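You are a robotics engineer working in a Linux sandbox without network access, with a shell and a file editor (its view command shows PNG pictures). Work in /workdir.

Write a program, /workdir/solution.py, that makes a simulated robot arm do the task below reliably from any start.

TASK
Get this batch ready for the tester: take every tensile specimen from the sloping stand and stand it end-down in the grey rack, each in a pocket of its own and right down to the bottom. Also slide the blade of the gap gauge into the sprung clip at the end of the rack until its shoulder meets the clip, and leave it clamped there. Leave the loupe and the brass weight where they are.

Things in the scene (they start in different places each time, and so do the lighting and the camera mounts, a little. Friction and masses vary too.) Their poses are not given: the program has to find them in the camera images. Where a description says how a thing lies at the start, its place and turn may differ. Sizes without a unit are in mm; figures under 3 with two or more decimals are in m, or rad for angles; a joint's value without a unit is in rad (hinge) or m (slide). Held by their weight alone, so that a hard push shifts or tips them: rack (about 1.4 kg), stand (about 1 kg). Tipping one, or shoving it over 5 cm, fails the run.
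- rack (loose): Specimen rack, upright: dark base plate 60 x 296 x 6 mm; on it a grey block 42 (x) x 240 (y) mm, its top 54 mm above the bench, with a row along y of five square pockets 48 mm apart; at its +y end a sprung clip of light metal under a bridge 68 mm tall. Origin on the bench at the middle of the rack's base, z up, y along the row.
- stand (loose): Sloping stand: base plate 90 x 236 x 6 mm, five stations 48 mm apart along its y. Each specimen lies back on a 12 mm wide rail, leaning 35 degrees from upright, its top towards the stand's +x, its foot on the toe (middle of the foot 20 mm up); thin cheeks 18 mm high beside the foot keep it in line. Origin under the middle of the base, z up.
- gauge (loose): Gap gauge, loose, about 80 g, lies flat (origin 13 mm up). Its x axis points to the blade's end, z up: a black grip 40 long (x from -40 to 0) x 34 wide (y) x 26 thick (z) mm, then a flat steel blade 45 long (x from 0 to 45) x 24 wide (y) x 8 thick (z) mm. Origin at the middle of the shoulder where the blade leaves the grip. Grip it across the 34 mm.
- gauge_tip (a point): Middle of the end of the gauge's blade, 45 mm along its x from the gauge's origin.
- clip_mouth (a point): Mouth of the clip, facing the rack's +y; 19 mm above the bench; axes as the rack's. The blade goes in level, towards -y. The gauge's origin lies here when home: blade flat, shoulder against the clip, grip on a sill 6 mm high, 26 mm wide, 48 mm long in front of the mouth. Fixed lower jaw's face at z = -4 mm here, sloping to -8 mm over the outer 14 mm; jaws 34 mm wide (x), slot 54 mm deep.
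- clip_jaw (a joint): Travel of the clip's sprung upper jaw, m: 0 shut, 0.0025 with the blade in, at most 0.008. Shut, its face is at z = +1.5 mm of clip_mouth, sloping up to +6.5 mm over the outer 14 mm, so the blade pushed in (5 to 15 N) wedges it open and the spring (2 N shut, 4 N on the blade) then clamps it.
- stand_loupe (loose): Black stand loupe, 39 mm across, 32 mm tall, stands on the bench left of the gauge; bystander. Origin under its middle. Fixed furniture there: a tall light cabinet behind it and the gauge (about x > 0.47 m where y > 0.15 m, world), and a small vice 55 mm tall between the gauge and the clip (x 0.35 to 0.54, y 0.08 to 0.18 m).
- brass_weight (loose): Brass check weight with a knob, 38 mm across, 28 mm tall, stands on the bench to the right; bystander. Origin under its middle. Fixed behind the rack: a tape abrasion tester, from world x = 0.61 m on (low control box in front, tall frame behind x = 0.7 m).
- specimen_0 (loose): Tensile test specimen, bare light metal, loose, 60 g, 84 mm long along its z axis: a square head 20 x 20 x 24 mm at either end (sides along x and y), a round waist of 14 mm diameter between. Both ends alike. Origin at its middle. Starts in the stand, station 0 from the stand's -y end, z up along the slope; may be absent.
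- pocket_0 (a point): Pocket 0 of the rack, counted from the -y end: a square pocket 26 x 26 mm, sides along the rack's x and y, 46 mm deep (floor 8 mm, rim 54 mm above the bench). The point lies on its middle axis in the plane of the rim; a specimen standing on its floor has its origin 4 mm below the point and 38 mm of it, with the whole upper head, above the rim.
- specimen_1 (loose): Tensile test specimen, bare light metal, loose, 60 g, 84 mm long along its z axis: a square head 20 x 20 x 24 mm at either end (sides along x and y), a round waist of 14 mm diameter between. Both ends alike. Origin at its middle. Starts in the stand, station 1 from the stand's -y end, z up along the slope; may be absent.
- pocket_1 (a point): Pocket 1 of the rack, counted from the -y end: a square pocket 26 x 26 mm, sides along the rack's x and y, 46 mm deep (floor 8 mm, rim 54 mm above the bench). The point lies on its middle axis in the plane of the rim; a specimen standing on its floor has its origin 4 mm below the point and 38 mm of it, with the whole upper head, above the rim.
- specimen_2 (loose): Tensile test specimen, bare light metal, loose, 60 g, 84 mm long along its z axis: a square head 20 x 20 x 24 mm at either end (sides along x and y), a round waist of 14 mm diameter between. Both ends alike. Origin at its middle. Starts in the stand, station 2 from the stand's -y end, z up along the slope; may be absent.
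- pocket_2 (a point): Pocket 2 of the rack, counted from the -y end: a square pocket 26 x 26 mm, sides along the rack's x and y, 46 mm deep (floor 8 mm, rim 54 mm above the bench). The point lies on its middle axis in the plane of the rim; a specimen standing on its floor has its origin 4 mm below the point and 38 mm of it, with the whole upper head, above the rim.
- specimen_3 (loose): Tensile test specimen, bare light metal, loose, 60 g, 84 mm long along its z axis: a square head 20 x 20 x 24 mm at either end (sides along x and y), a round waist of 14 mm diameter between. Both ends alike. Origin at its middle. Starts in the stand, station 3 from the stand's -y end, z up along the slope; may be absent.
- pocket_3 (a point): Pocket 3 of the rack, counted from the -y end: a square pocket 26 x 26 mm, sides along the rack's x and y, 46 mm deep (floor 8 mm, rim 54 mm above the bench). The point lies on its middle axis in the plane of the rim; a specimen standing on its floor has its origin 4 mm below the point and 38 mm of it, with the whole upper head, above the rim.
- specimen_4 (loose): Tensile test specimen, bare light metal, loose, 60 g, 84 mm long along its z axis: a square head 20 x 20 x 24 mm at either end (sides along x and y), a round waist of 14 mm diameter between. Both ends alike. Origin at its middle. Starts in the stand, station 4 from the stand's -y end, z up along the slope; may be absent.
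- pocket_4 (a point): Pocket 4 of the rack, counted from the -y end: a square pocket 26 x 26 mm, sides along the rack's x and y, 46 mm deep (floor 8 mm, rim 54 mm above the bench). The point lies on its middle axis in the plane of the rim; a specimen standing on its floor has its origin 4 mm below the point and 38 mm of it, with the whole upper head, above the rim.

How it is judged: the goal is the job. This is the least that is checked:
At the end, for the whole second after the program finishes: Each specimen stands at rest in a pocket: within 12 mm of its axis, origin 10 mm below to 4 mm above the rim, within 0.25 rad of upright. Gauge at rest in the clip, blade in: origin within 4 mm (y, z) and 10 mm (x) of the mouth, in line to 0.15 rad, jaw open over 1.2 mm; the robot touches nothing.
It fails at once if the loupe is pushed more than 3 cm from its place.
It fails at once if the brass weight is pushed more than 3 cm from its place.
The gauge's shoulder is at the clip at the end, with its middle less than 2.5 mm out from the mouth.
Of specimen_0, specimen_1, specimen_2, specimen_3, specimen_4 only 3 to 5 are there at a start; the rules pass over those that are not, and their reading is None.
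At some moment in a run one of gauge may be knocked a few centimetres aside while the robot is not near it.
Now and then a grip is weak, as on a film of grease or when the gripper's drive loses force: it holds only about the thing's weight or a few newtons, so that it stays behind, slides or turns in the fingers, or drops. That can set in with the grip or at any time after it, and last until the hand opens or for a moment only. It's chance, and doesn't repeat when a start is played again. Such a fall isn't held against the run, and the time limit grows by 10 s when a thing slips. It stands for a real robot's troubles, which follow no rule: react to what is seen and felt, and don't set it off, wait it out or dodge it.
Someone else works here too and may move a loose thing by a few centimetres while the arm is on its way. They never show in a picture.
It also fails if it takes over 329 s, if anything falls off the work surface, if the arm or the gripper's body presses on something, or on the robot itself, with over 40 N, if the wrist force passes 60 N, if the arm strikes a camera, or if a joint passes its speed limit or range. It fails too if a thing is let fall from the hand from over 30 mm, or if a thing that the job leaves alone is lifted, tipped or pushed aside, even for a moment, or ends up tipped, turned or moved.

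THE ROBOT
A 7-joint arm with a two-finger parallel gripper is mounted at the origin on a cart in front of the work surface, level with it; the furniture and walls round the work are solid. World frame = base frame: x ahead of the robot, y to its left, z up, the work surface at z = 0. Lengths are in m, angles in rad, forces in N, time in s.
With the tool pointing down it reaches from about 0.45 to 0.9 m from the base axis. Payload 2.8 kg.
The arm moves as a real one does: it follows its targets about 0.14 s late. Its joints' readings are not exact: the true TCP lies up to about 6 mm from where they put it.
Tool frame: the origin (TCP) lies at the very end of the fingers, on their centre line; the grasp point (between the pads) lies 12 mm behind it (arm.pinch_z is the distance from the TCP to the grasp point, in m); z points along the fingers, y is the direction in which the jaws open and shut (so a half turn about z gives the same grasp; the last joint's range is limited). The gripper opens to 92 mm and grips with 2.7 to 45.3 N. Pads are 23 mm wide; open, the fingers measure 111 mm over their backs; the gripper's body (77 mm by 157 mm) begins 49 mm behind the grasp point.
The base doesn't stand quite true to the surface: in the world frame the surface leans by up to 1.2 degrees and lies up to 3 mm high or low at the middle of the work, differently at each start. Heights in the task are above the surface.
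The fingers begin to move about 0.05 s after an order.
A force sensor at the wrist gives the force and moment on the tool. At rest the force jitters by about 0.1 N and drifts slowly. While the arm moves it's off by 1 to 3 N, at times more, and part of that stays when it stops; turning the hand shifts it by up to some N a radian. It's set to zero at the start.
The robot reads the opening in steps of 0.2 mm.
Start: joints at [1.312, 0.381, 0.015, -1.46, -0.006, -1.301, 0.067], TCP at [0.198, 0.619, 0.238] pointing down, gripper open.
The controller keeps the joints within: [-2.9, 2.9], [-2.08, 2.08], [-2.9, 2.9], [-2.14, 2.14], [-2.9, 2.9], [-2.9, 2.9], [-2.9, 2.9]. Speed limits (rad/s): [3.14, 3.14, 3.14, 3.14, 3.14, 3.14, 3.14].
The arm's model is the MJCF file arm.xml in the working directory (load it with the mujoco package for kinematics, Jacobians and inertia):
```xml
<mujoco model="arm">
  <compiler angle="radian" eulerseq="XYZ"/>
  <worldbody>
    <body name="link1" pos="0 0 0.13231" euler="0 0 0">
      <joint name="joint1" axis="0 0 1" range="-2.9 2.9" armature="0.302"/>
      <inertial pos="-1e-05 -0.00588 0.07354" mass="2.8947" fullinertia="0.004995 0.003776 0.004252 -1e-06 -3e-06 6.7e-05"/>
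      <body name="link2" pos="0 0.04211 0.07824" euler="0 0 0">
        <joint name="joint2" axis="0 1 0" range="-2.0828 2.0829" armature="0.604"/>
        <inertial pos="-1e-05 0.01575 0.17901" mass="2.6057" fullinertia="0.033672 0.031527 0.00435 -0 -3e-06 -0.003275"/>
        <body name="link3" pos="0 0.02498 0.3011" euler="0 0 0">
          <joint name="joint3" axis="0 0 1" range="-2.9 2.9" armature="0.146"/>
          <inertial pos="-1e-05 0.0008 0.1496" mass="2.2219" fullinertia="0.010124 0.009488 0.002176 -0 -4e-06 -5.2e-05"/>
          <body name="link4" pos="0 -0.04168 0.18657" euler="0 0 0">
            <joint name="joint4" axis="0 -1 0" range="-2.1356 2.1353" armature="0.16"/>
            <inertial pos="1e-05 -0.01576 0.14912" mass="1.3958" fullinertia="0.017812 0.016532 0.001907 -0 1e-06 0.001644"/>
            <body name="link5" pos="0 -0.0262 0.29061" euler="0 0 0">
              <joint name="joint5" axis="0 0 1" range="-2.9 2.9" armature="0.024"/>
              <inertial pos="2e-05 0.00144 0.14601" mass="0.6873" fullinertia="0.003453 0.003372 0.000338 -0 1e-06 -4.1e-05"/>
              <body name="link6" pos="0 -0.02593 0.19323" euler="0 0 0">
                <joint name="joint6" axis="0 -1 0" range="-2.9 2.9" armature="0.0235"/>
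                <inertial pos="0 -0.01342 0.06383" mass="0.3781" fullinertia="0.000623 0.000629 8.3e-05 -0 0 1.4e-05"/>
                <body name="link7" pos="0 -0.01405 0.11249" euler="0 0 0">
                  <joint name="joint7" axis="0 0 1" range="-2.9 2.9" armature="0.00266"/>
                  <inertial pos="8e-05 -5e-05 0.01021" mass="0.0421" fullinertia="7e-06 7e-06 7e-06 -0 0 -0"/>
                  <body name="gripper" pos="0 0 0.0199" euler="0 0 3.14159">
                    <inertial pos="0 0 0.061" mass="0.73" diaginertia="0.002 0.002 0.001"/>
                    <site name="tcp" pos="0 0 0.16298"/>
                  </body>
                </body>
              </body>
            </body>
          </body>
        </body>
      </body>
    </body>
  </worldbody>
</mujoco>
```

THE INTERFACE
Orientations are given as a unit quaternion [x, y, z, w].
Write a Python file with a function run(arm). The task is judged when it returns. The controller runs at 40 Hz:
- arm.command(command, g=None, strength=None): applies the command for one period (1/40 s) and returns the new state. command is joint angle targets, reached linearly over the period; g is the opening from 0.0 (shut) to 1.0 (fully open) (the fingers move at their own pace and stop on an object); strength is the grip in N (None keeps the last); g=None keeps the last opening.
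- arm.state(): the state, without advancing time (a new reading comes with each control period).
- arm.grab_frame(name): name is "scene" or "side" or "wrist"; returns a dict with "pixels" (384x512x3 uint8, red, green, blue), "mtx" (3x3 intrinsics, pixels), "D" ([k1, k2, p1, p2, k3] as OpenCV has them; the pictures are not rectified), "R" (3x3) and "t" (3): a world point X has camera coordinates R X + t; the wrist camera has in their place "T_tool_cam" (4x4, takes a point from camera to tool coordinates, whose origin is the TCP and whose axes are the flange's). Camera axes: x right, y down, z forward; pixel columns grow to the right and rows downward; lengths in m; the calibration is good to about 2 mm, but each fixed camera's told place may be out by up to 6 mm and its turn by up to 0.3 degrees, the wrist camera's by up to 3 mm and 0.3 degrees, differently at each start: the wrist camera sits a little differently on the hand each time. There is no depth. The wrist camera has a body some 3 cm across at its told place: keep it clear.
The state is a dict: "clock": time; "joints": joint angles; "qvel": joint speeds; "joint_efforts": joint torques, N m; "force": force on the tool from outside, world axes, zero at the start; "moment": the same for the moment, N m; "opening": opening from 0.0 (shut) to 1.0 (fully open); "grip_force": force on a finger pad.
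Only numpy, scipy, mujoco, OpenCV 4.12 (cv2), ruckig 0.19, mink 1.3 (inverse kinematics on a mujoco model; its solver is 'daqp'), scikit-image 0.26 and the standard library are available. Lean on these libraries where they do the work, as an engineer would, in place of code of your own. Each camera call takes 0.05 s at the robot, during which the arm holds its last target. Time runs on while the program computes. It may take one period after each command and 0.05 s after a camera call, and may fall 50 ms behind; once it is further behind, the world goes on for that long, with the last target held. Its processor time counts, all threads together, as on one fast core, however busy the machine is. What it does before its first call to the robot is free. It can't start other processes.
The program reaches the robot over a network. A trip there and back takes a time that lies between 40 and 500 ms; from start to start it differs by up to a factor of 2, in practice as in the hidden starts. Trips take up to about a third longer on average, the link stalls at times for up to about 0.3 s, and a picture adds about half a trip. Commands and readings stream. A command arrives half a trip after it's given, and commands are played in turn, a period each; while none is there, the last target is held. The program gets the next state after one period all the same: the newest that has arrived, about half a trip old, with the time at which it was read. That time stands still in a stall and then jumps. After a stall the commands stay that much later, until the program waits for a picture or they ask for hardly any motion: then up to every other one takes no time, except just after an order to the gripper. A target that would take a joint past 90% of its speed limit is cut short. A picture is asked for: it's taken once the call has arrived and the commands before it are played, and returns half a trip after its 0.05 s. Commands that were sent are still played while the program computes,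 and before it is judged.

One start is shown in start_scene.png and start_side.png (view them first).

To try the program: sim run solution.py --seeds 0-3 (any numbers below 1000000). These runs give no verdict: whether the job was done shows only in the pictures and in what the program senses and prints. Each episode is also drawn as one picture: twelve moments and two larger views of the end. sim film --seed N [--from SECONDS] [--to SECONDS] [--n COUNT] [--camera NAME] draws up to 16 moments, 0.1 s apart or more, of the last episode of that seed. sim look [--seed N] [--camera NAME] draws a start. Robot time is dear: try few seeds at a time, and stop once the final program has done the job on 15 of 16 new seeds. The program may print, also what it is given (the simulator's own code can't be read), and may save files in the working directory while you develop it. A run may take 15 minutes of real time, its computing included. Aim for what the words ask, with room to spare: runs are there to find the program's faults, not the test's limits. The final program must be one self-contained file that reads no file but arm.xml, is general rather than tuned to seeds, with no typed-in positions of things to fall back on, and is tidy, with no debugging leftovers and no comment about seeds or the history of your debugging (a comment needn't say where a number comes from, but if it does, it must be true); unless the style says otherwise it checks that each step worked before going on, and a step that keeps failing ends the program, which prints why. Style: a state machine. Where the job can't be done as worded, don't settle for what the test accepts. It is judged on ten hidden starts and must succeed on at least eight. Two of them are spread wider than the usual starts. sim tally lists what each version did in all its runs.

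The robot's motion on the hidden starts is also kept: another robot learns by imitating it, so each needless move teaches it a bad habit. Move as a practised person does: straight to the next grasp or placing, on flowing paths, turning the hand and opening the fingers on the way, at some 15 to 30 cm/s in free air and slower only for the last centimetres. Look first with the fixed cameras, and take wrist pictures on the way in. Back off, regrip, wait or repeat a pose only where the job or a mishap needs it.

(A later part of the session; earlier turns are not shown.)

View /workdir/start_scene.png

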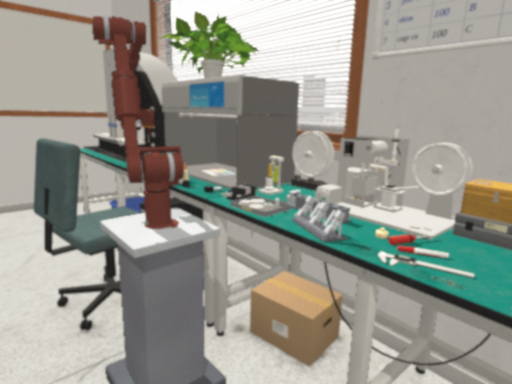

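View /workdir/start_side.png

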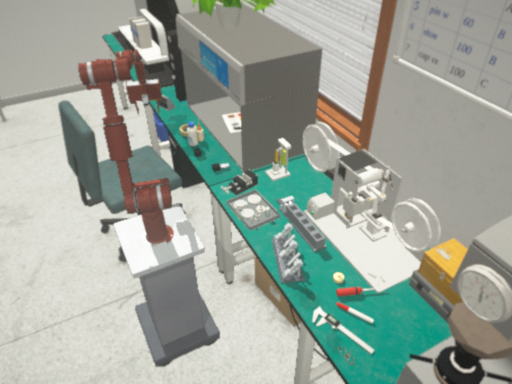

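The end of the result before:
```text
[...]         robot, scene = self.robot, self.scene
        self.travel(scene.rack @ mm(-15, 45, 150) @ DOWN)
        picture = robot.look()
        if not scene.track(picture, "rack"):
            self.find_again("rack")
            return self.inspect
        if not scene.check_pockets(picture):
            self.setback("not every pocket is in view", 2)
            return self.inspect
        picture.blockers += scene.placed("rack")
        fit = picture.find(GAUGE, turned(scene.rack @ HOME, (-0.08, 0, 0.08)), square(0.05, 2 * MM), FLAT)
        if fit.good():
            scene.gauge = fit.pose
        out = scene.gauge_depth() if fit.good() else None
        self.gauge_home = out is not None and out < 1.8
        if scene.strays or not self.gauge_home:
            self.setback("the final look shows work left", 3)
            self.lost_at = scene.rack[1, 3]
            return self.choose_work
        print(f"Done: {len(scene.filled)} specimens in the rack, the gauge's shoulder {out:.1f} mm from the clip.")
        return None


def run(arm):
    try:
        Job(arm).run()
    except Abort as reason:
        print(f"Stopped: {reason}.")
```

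```bash
cd /workdir && ls -t dev | head -40; ls dev/d | head -40; cat dev/out.txt | head -70; sim tally | tail -30; for f in dev/drop*.py dev/p_*.py; do echo "## $f"; cat $f; done
```

```text
o.png
d
out.txt
dbg.py
e_job.py
t1.py
t13.py
t12.py
u.py
d_robot.py
b_models.py
c_vision.py
t11.py
wrap.py
show.py
a_geom.py
keep
t10.py
t4.py
x1.py
t9.py
t8.py
t7.py
t6.py
t5.py
tr.py
go.sh
t3.py
t2.py
mk.sh
v4.py
o2.png
v3.py
p0.py
v2.py
s2.png
s1.png
s0.png
v1.py
p1.py
coarse.pk
p0_1799218226.003.pkl
p0_1799218226.628.pkl
p0_1799218226.904.pkl
p0_1799218226.911.pkl
p0_1799218232.038.pkl
p0_1799218232.354.pkl
p0_1799218232.828.pkl
p0_1799218233.134.pkl
p0_1799218237.626.pkl
p0_1799218238.120.pkl
p0_1799218238.618.pkl
p0_1799218239.009.pkl
p1_1799218085.423.pkl
p1_1799218085.508.pkl
p1_1799218087.174.pkl
s0.pkl
s1.pkl
s2.pkl
s3.pkl
s4.pkl
s5.pkl
s6.pkl
s900.pkl
s901.pkl
s902.pkl
s903.pkl
seed 0: ran (64.68 s, 2.74 s of it while the program computed)
  peaks (forces smoothed over 0.04 s; joint_speed as a share of its limit): {'wrist_N': 6.71, 'joint_speed': 0.54}; upsets: ['gauge knocked at 45.8 s']
  printed:
    30.8 s: the specimen slipped out of the hand
      push: shoved 2.0 gauge [0.8, 0.8, -0.2, 0.1, -0.1, -0.1] F [ 0.8  0.5 -2.2]
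    61.2 s: not every pocket is in view
    62.2 s: not every pocket is in view
    Stopped: not every pocket is in view, 3 times.
    log 1799220482.737
seed 1: ran (56.98 s, 2.53 s of it while the program computed)
  peaks (forces smoothed over 0.04 s; joint_speed as a share of its limit): {'wrist_N': 7.48, 'joint_speed': 0.47}; upsets: ['gauge knocked at 37.8 s']
  printed:
    8.4 s: the specimen slipped out of the hand
      push: shoved 1.6 gauge [0.0, -1.2, -0.1, -0.1, -0.1, -0.4] F [-0.8  2.7 -3.5]
    53.4 s: not every pocket is in view
    54.4 s: not every pocket is in view
    Stopped: not every pocket is in view, 3 times.
    log 1799220475.153
seed 2: ran (46.65 s, 1.84 s of it while the program computed)
  peaks (forces smoothed over 0.04 s; joint_speed as a share of its limit): {'wrist_N': 6.01, 'joint_speed': 0.55}; upsets: ['rack was moved 19 mm at 4.5 s']
  printed:
      push: shoved 1.6 gauge [0.7, -1.1, -0.1, -0.1, -0.1, -0.3] F [-0.5  1.8 -0.3]
    42.9 s: not every pocket is in view
    44.0 s: not every pocket is in view
    Stopped: not every pocket is in view, 3 times.
    log 1799220455.729
seed 3: ran (61.18 s, 2.73 s of it while the program computed)
  peaks (forces smoothed over 0.04 s; joint_speed as a share of its limit): {'wrist_N': 8.06, 'joint_speed': 0.45}; upsets: ['rack was moved 25 mm at 3.7 s']
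  printed:
    40.7 s: the gauge slipped out of the hand
    49.6 s: the gauge is not home yet
      push: shoved 3.5 gauge [-1.1, -2.7, 0.1, 0.1, -0.1, -0.2] F [-0.2  0.  -2.7]
    50.5 s: the gauge is not home yet
      push: shoved 7.3 gauge [-1.4, -3.1, 0.8, 0.9, -0.0, -0.1] F [ 0.2  2.1 -3.6]
    51.5 s: the gauge is not home yet
      push: shoved 10.9 gauge [-1.1, -3.2, 1.1, 1.0, -0.0, -0.1] F [ 0.4  2.  -3.8]
    52.5 s: the gauge is not home yet
      push: shoved 14.0 gauge [-1.0, -3.1, 1.2, 1.0, -0.1, -0.1] F [ 0.   2.2 -3.3]
    53.5 s: the gauge is not home yet
      push: shoved 17.1 gauge [-1.3, -3.1, 1.1, 1.0, -0.0, -0.1] F [ 0.3  2.1 -3.3]
      push: shoved 20.1 gauge [-0.9, -3.1, 1.0, 1.1, -0.0, -0.1] F [ 0.3  2.  -3.5]
    57.5 s: not every pocket is in view
    58.5 s: not every pocket is in view
    Stopped: not every pocket is in view, 3 times.
    log 1799220479.000
seed 0 drawn, picture: /workdir/pics/film_46_0.png
seed 1 drawn, picture: /workdir/pics/film_46_1.png
seed 2 drawn, picture: /workdir/pics/film_46_2.png
seed 3 drawn, picture: /workdir/pics/film_46_3.png
4 run
version 1, dev/p0.py: 2 runs, on seeds 0-1; peak wrist force 0 N, highest fall 0 mm, largest shift of a thing to be left alone 0 mm
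version 2, dev/p1.py: 3 runs, on seeds 0-2; peak wrist force 1 N, highest fall 0 mm, largest shift of a thing to be left alone 0 mm
version 3, dev/p0.py: 12 runs, on seeds 3-14; peak wrist force 0 N, highest fall 0 mm, largest shift of a thing to be left alone 0 mm
version 4, dev/dbg.py: 3 runs, on seeds 0-2; peak wrist force 8 N, highest fall 0 mm, largest shift of a thing to be left alone 0 mm
version 5, dev/dbg.py: 2 runs, on seeds 1-2; peak wrist force 26 N, highest fall 1 mm, largest shift of a thing to be left alone 45 mm
version 6, dev/dbg.py: 4 runs, on seeds 1-4; peak wrist force 18 N, highest fall 1 mm, largest shift of a thing to be left alone 17 mm
version 7, dev/dbg.py: 4 runs, on seeds 3-6; peak wrist force 7 N, highest fall 0 mm, largest shift of a thing to be left alone 0 mm
version 8, dev/dbg.py: 4 runs, on seeds 3-6; peak wrist force 8 N, highest fall 1 mm, largest shift of a thing to be left alone 0 mm
version 9, dev/dbg.py: 4 runs, on seeds 0-3; peak wrist force 9 N, highest fall 0 mm, largest shift of a thing to be left alone 0 mm
version 10, dev/dbg.py: 4 runs, on seeds 0-3; peak wrist force 43 N, highest fall 22 mm, largest shift of a thing to be left alone 7 mm
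version 11, dev/dbg.py: 4 runs, on seeds 0-3; peak wrist force 8 N, highest fall 0 mm, largest shift of a thing to be left alone 0 mm
The program as it stands hasn't run.
## dev/drop*.py
## dev/p_*.py
cat: 'dev/drop*.py': No such file or directory
cat: 'dev/p_*.py': No such file or directory
```

```bash
cd /workdir && ls -ltr pics | awk '{print $8,$9}' | head -90; cat dev/x1.py | head -30; ls dev/keep
```

```text
 
06:45 look_1.png
06:48 film_5_0.png
06:48 film_5_1.png
06:48 film_5_2.png
07:02 film_20_0.png
07:02 film_20_1.png
07:02 film_20_2.png
07:07 film_22_1.png
07:07 film_22_2.png
07:09 film_26_1.png
07:09 film_26_2.png
07:09 film_26_3.png
07:09 film_26_4.png
07:12 film_30_3.png
07:12 film_30_4.png
07:12 film_30_5.png
07:12 film_30_6.png
07:14 film_34_3.png
07:14 film_34_4.png
07:14 film_34_5.png
07:14 film_34_6.png
07:14 part_0_4.png
07:20 film_38_0.png
07:20 film_38_1.png
07:20 film_38_2.png
07:20 film_38_3.png
07:23 film_42_0.png
07:23 film_42_1.png
07:23 film_42_2.png
07:23 film_42_3.png
07:28 film_46_0.png
07:28 film_46_1.png
07:28 film_46_2.png
07:28 film_46_3.png
def insert_gauge(self):
    global SMOOTHING
    r=self.robot; S0=SMOOTHING
    at=lambda out,up,pitch=0: self.rack@HOME@mm(-out,0,up,pitch=pitch)@inv(self.held)
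    def see(tag):
        y0=self.rack[1,3]; R=self.rack; p=r.look(); p.blockers+=GAUGE.at(r.tool@self.held); ok=self.track(p,'rack',RACK)
        print(tag,ok,'slid %.1f'%((y0-self.rack[1,3])*1e3),'gauge',_show(inv(self.rack@HOME)@r.tool@self.held),'F',(r.force-f0).round(1),'t %.1f'%r.state['clock'])
        self.rack=shifted(R,np.r_[(self.rack@HOME-R@HOME)[:2,3],0])
    r.move((at(62,12,.05),BRISK),(at(60,2.1,.05),.08),(at(42,2.1,.05),SLOW))
    for k,e in enumerate((0,-1.2,1.2)):
        if k: r.move((at(56,2.1,.05),.08),(at(42,2.1,.05),SLOW))
        f0=r.force
        r.move((at(42,2.1+e),SLOW))
        SMOOTHING=windows.hann(13)[1:-1]/windows.hann(13).sum()
        r.move((at(20,2.1+e),.4),(at(-2.5,1+e),.4)); SMOOTHING=S0; r.wait(.15); see(f'stroke {e}')
    r.release(.044); r.move((shifted(r.target,.1*UP),.2)); r.look()
Job.insert_gauge=insert_gauge
```

View /workdir/pics/film_22_1.png

View /workdir/pics/film_46_3.png

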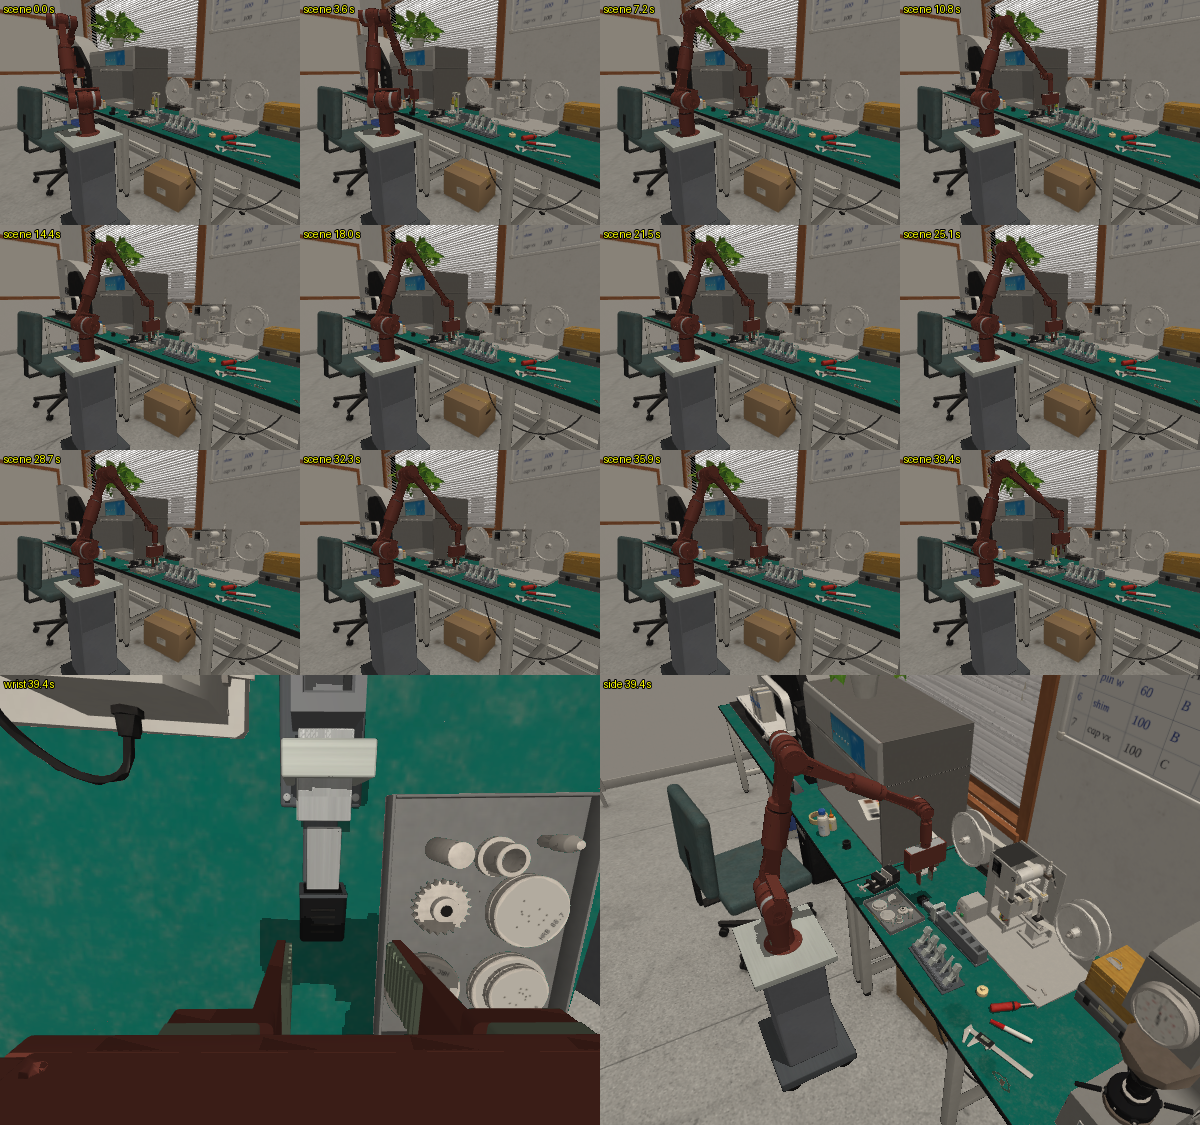

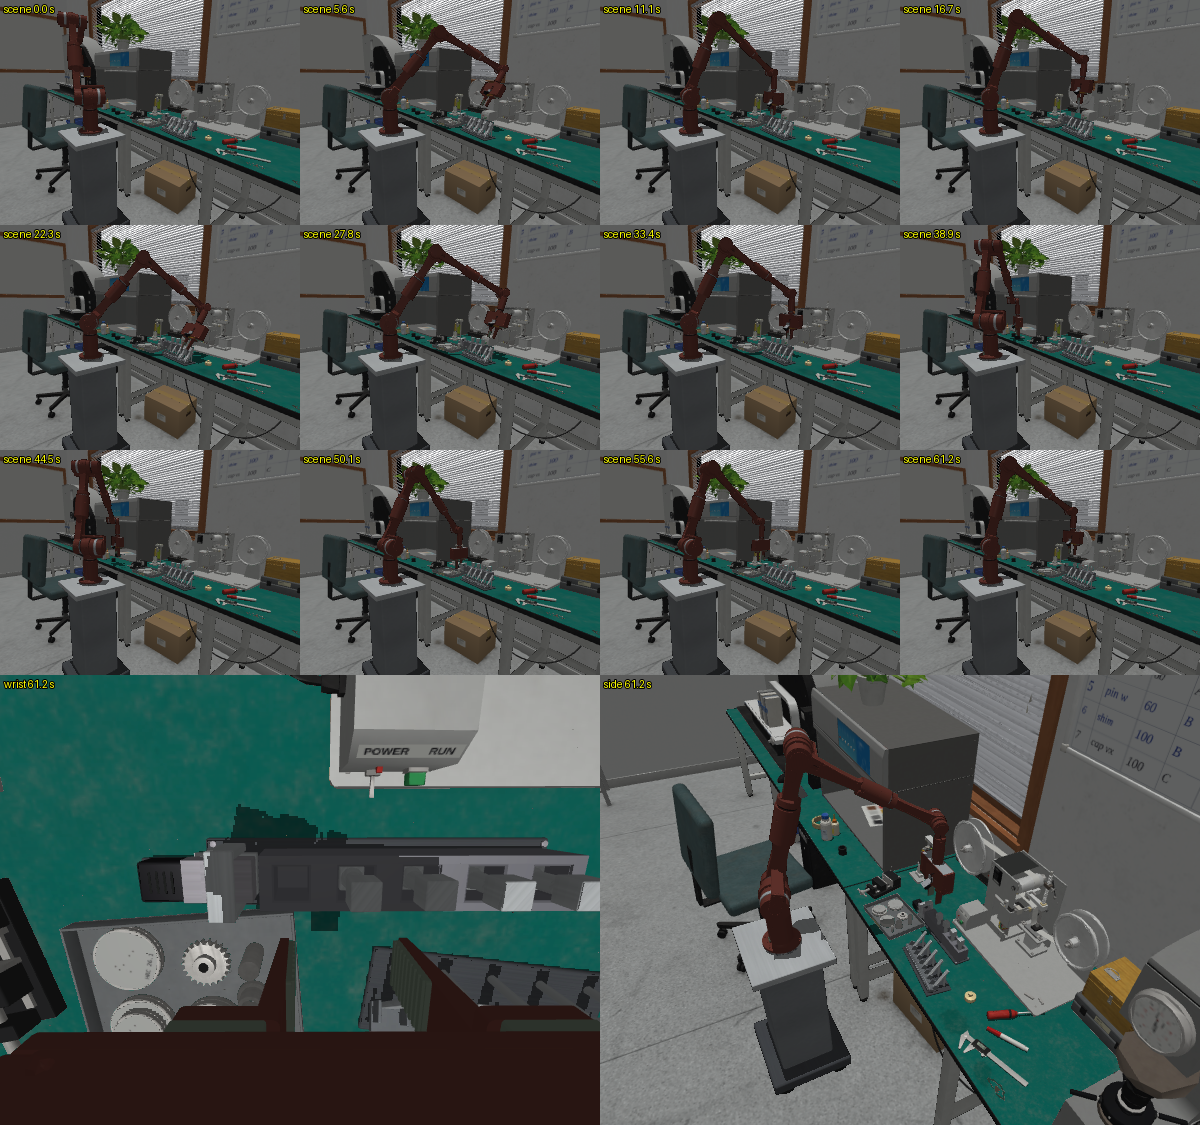

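```bash
cd /workdir && sim tally | head -8; sim --help 2>&1 | head -30; cat > dev/t14.py <<'E'
import cv2,numpy as np
names=['22_1','22_2','26_1','26_2','26_3','26_4','42_0','42_1','42_2','42_3']
ims=[]
for n in names:
    im=cv2.imread(f'/workdir/pics/film_{n}.png')
    a=im[90:180,90:250]; b=im[540:630,990:1150]
    t=np.hstack([cv2.resize(x,None,fx=2.5,fy=2.5,interpolation=cv2.INTER_CUBIC) for x in (a,b)])
    cv2.putText(t,n,(5,20),0,.7,(0,255,255),2); ims.append(t)
cv2.imwrite('/workdir/dev/o.png',np.vstack([np.hstack(ims[i:i+2]) for i in range(0,10,2)]))
E
python dev/t14.py
```

View /workdir/dev/o.png

```text
version 1, dev/p0.py: 2 runs, on seeds 0-1; peak wrist force 0 N, highest fall 0 mm, largest shift of a thing to be left alone 0 mm
version 2, dev/p1.py: 3 runs, on seeds 0-2; peak wrist force 1 N, highest fall 0 mm, largest shift of a thing to be left alone 0 mm
version 3, dev/p0.py: 12 runs, on seeds 3-14; peak wrist force 0 N, highest fall 0 mm, largest shift of a thing to be left alone 0 mm
version 4, dev/dbg.py: 3 runs, on seeds 0-2; peak wrist force 8 N, highest fall 0 mm, largest shift of a thing to be left alone 0 mm
version 5, dev/dbg.py: 2 runs, on seeds 1-2; peak wrist force 26 N, highest fall 1 mm, largest shift of a thing to be left alone 45 mm
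version 6, dev/dbg.py: 4 runs, on seeds 1-4; peak wrist force 18 N, highest fall 1 mm, largest shift of a thing to be left alone 17 mm
version 7, dev/dbg.py: 4 runs, on seeds 3-6; peak wrist force 7 N, highest fall 0 mm, largest shift of a thing to be left alone 0 mm
version 8, dev/dbg.py: 4 runs, on seeds 3-6; peak wrist force 8 N, highest fall 1 mm, largest shift of a thing to be left alone 0 mm
usage: sim [-h] {run,look,film,tally} ...

positional arguments:
  {run,look,film,tally}

options:
  -h, --help            show this help message and exit
```

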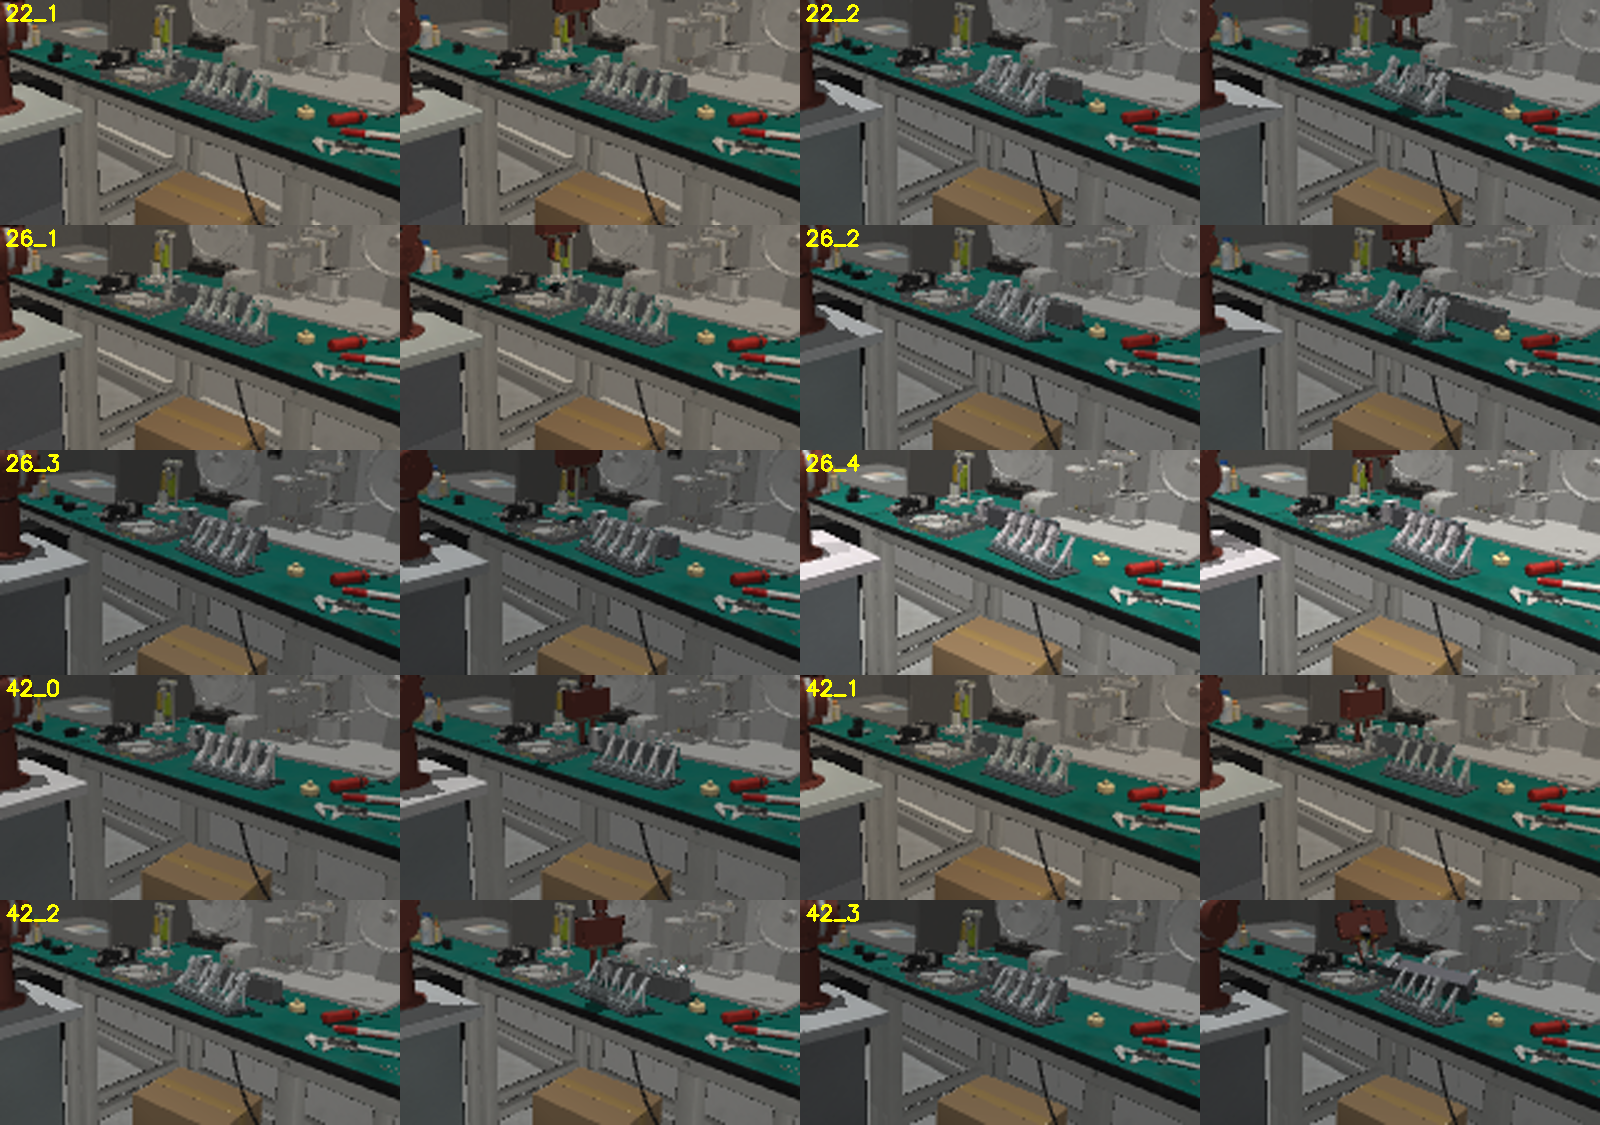

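View /workdir/pics/film_42_3.png

View /workdir/pics/film_46_2.png

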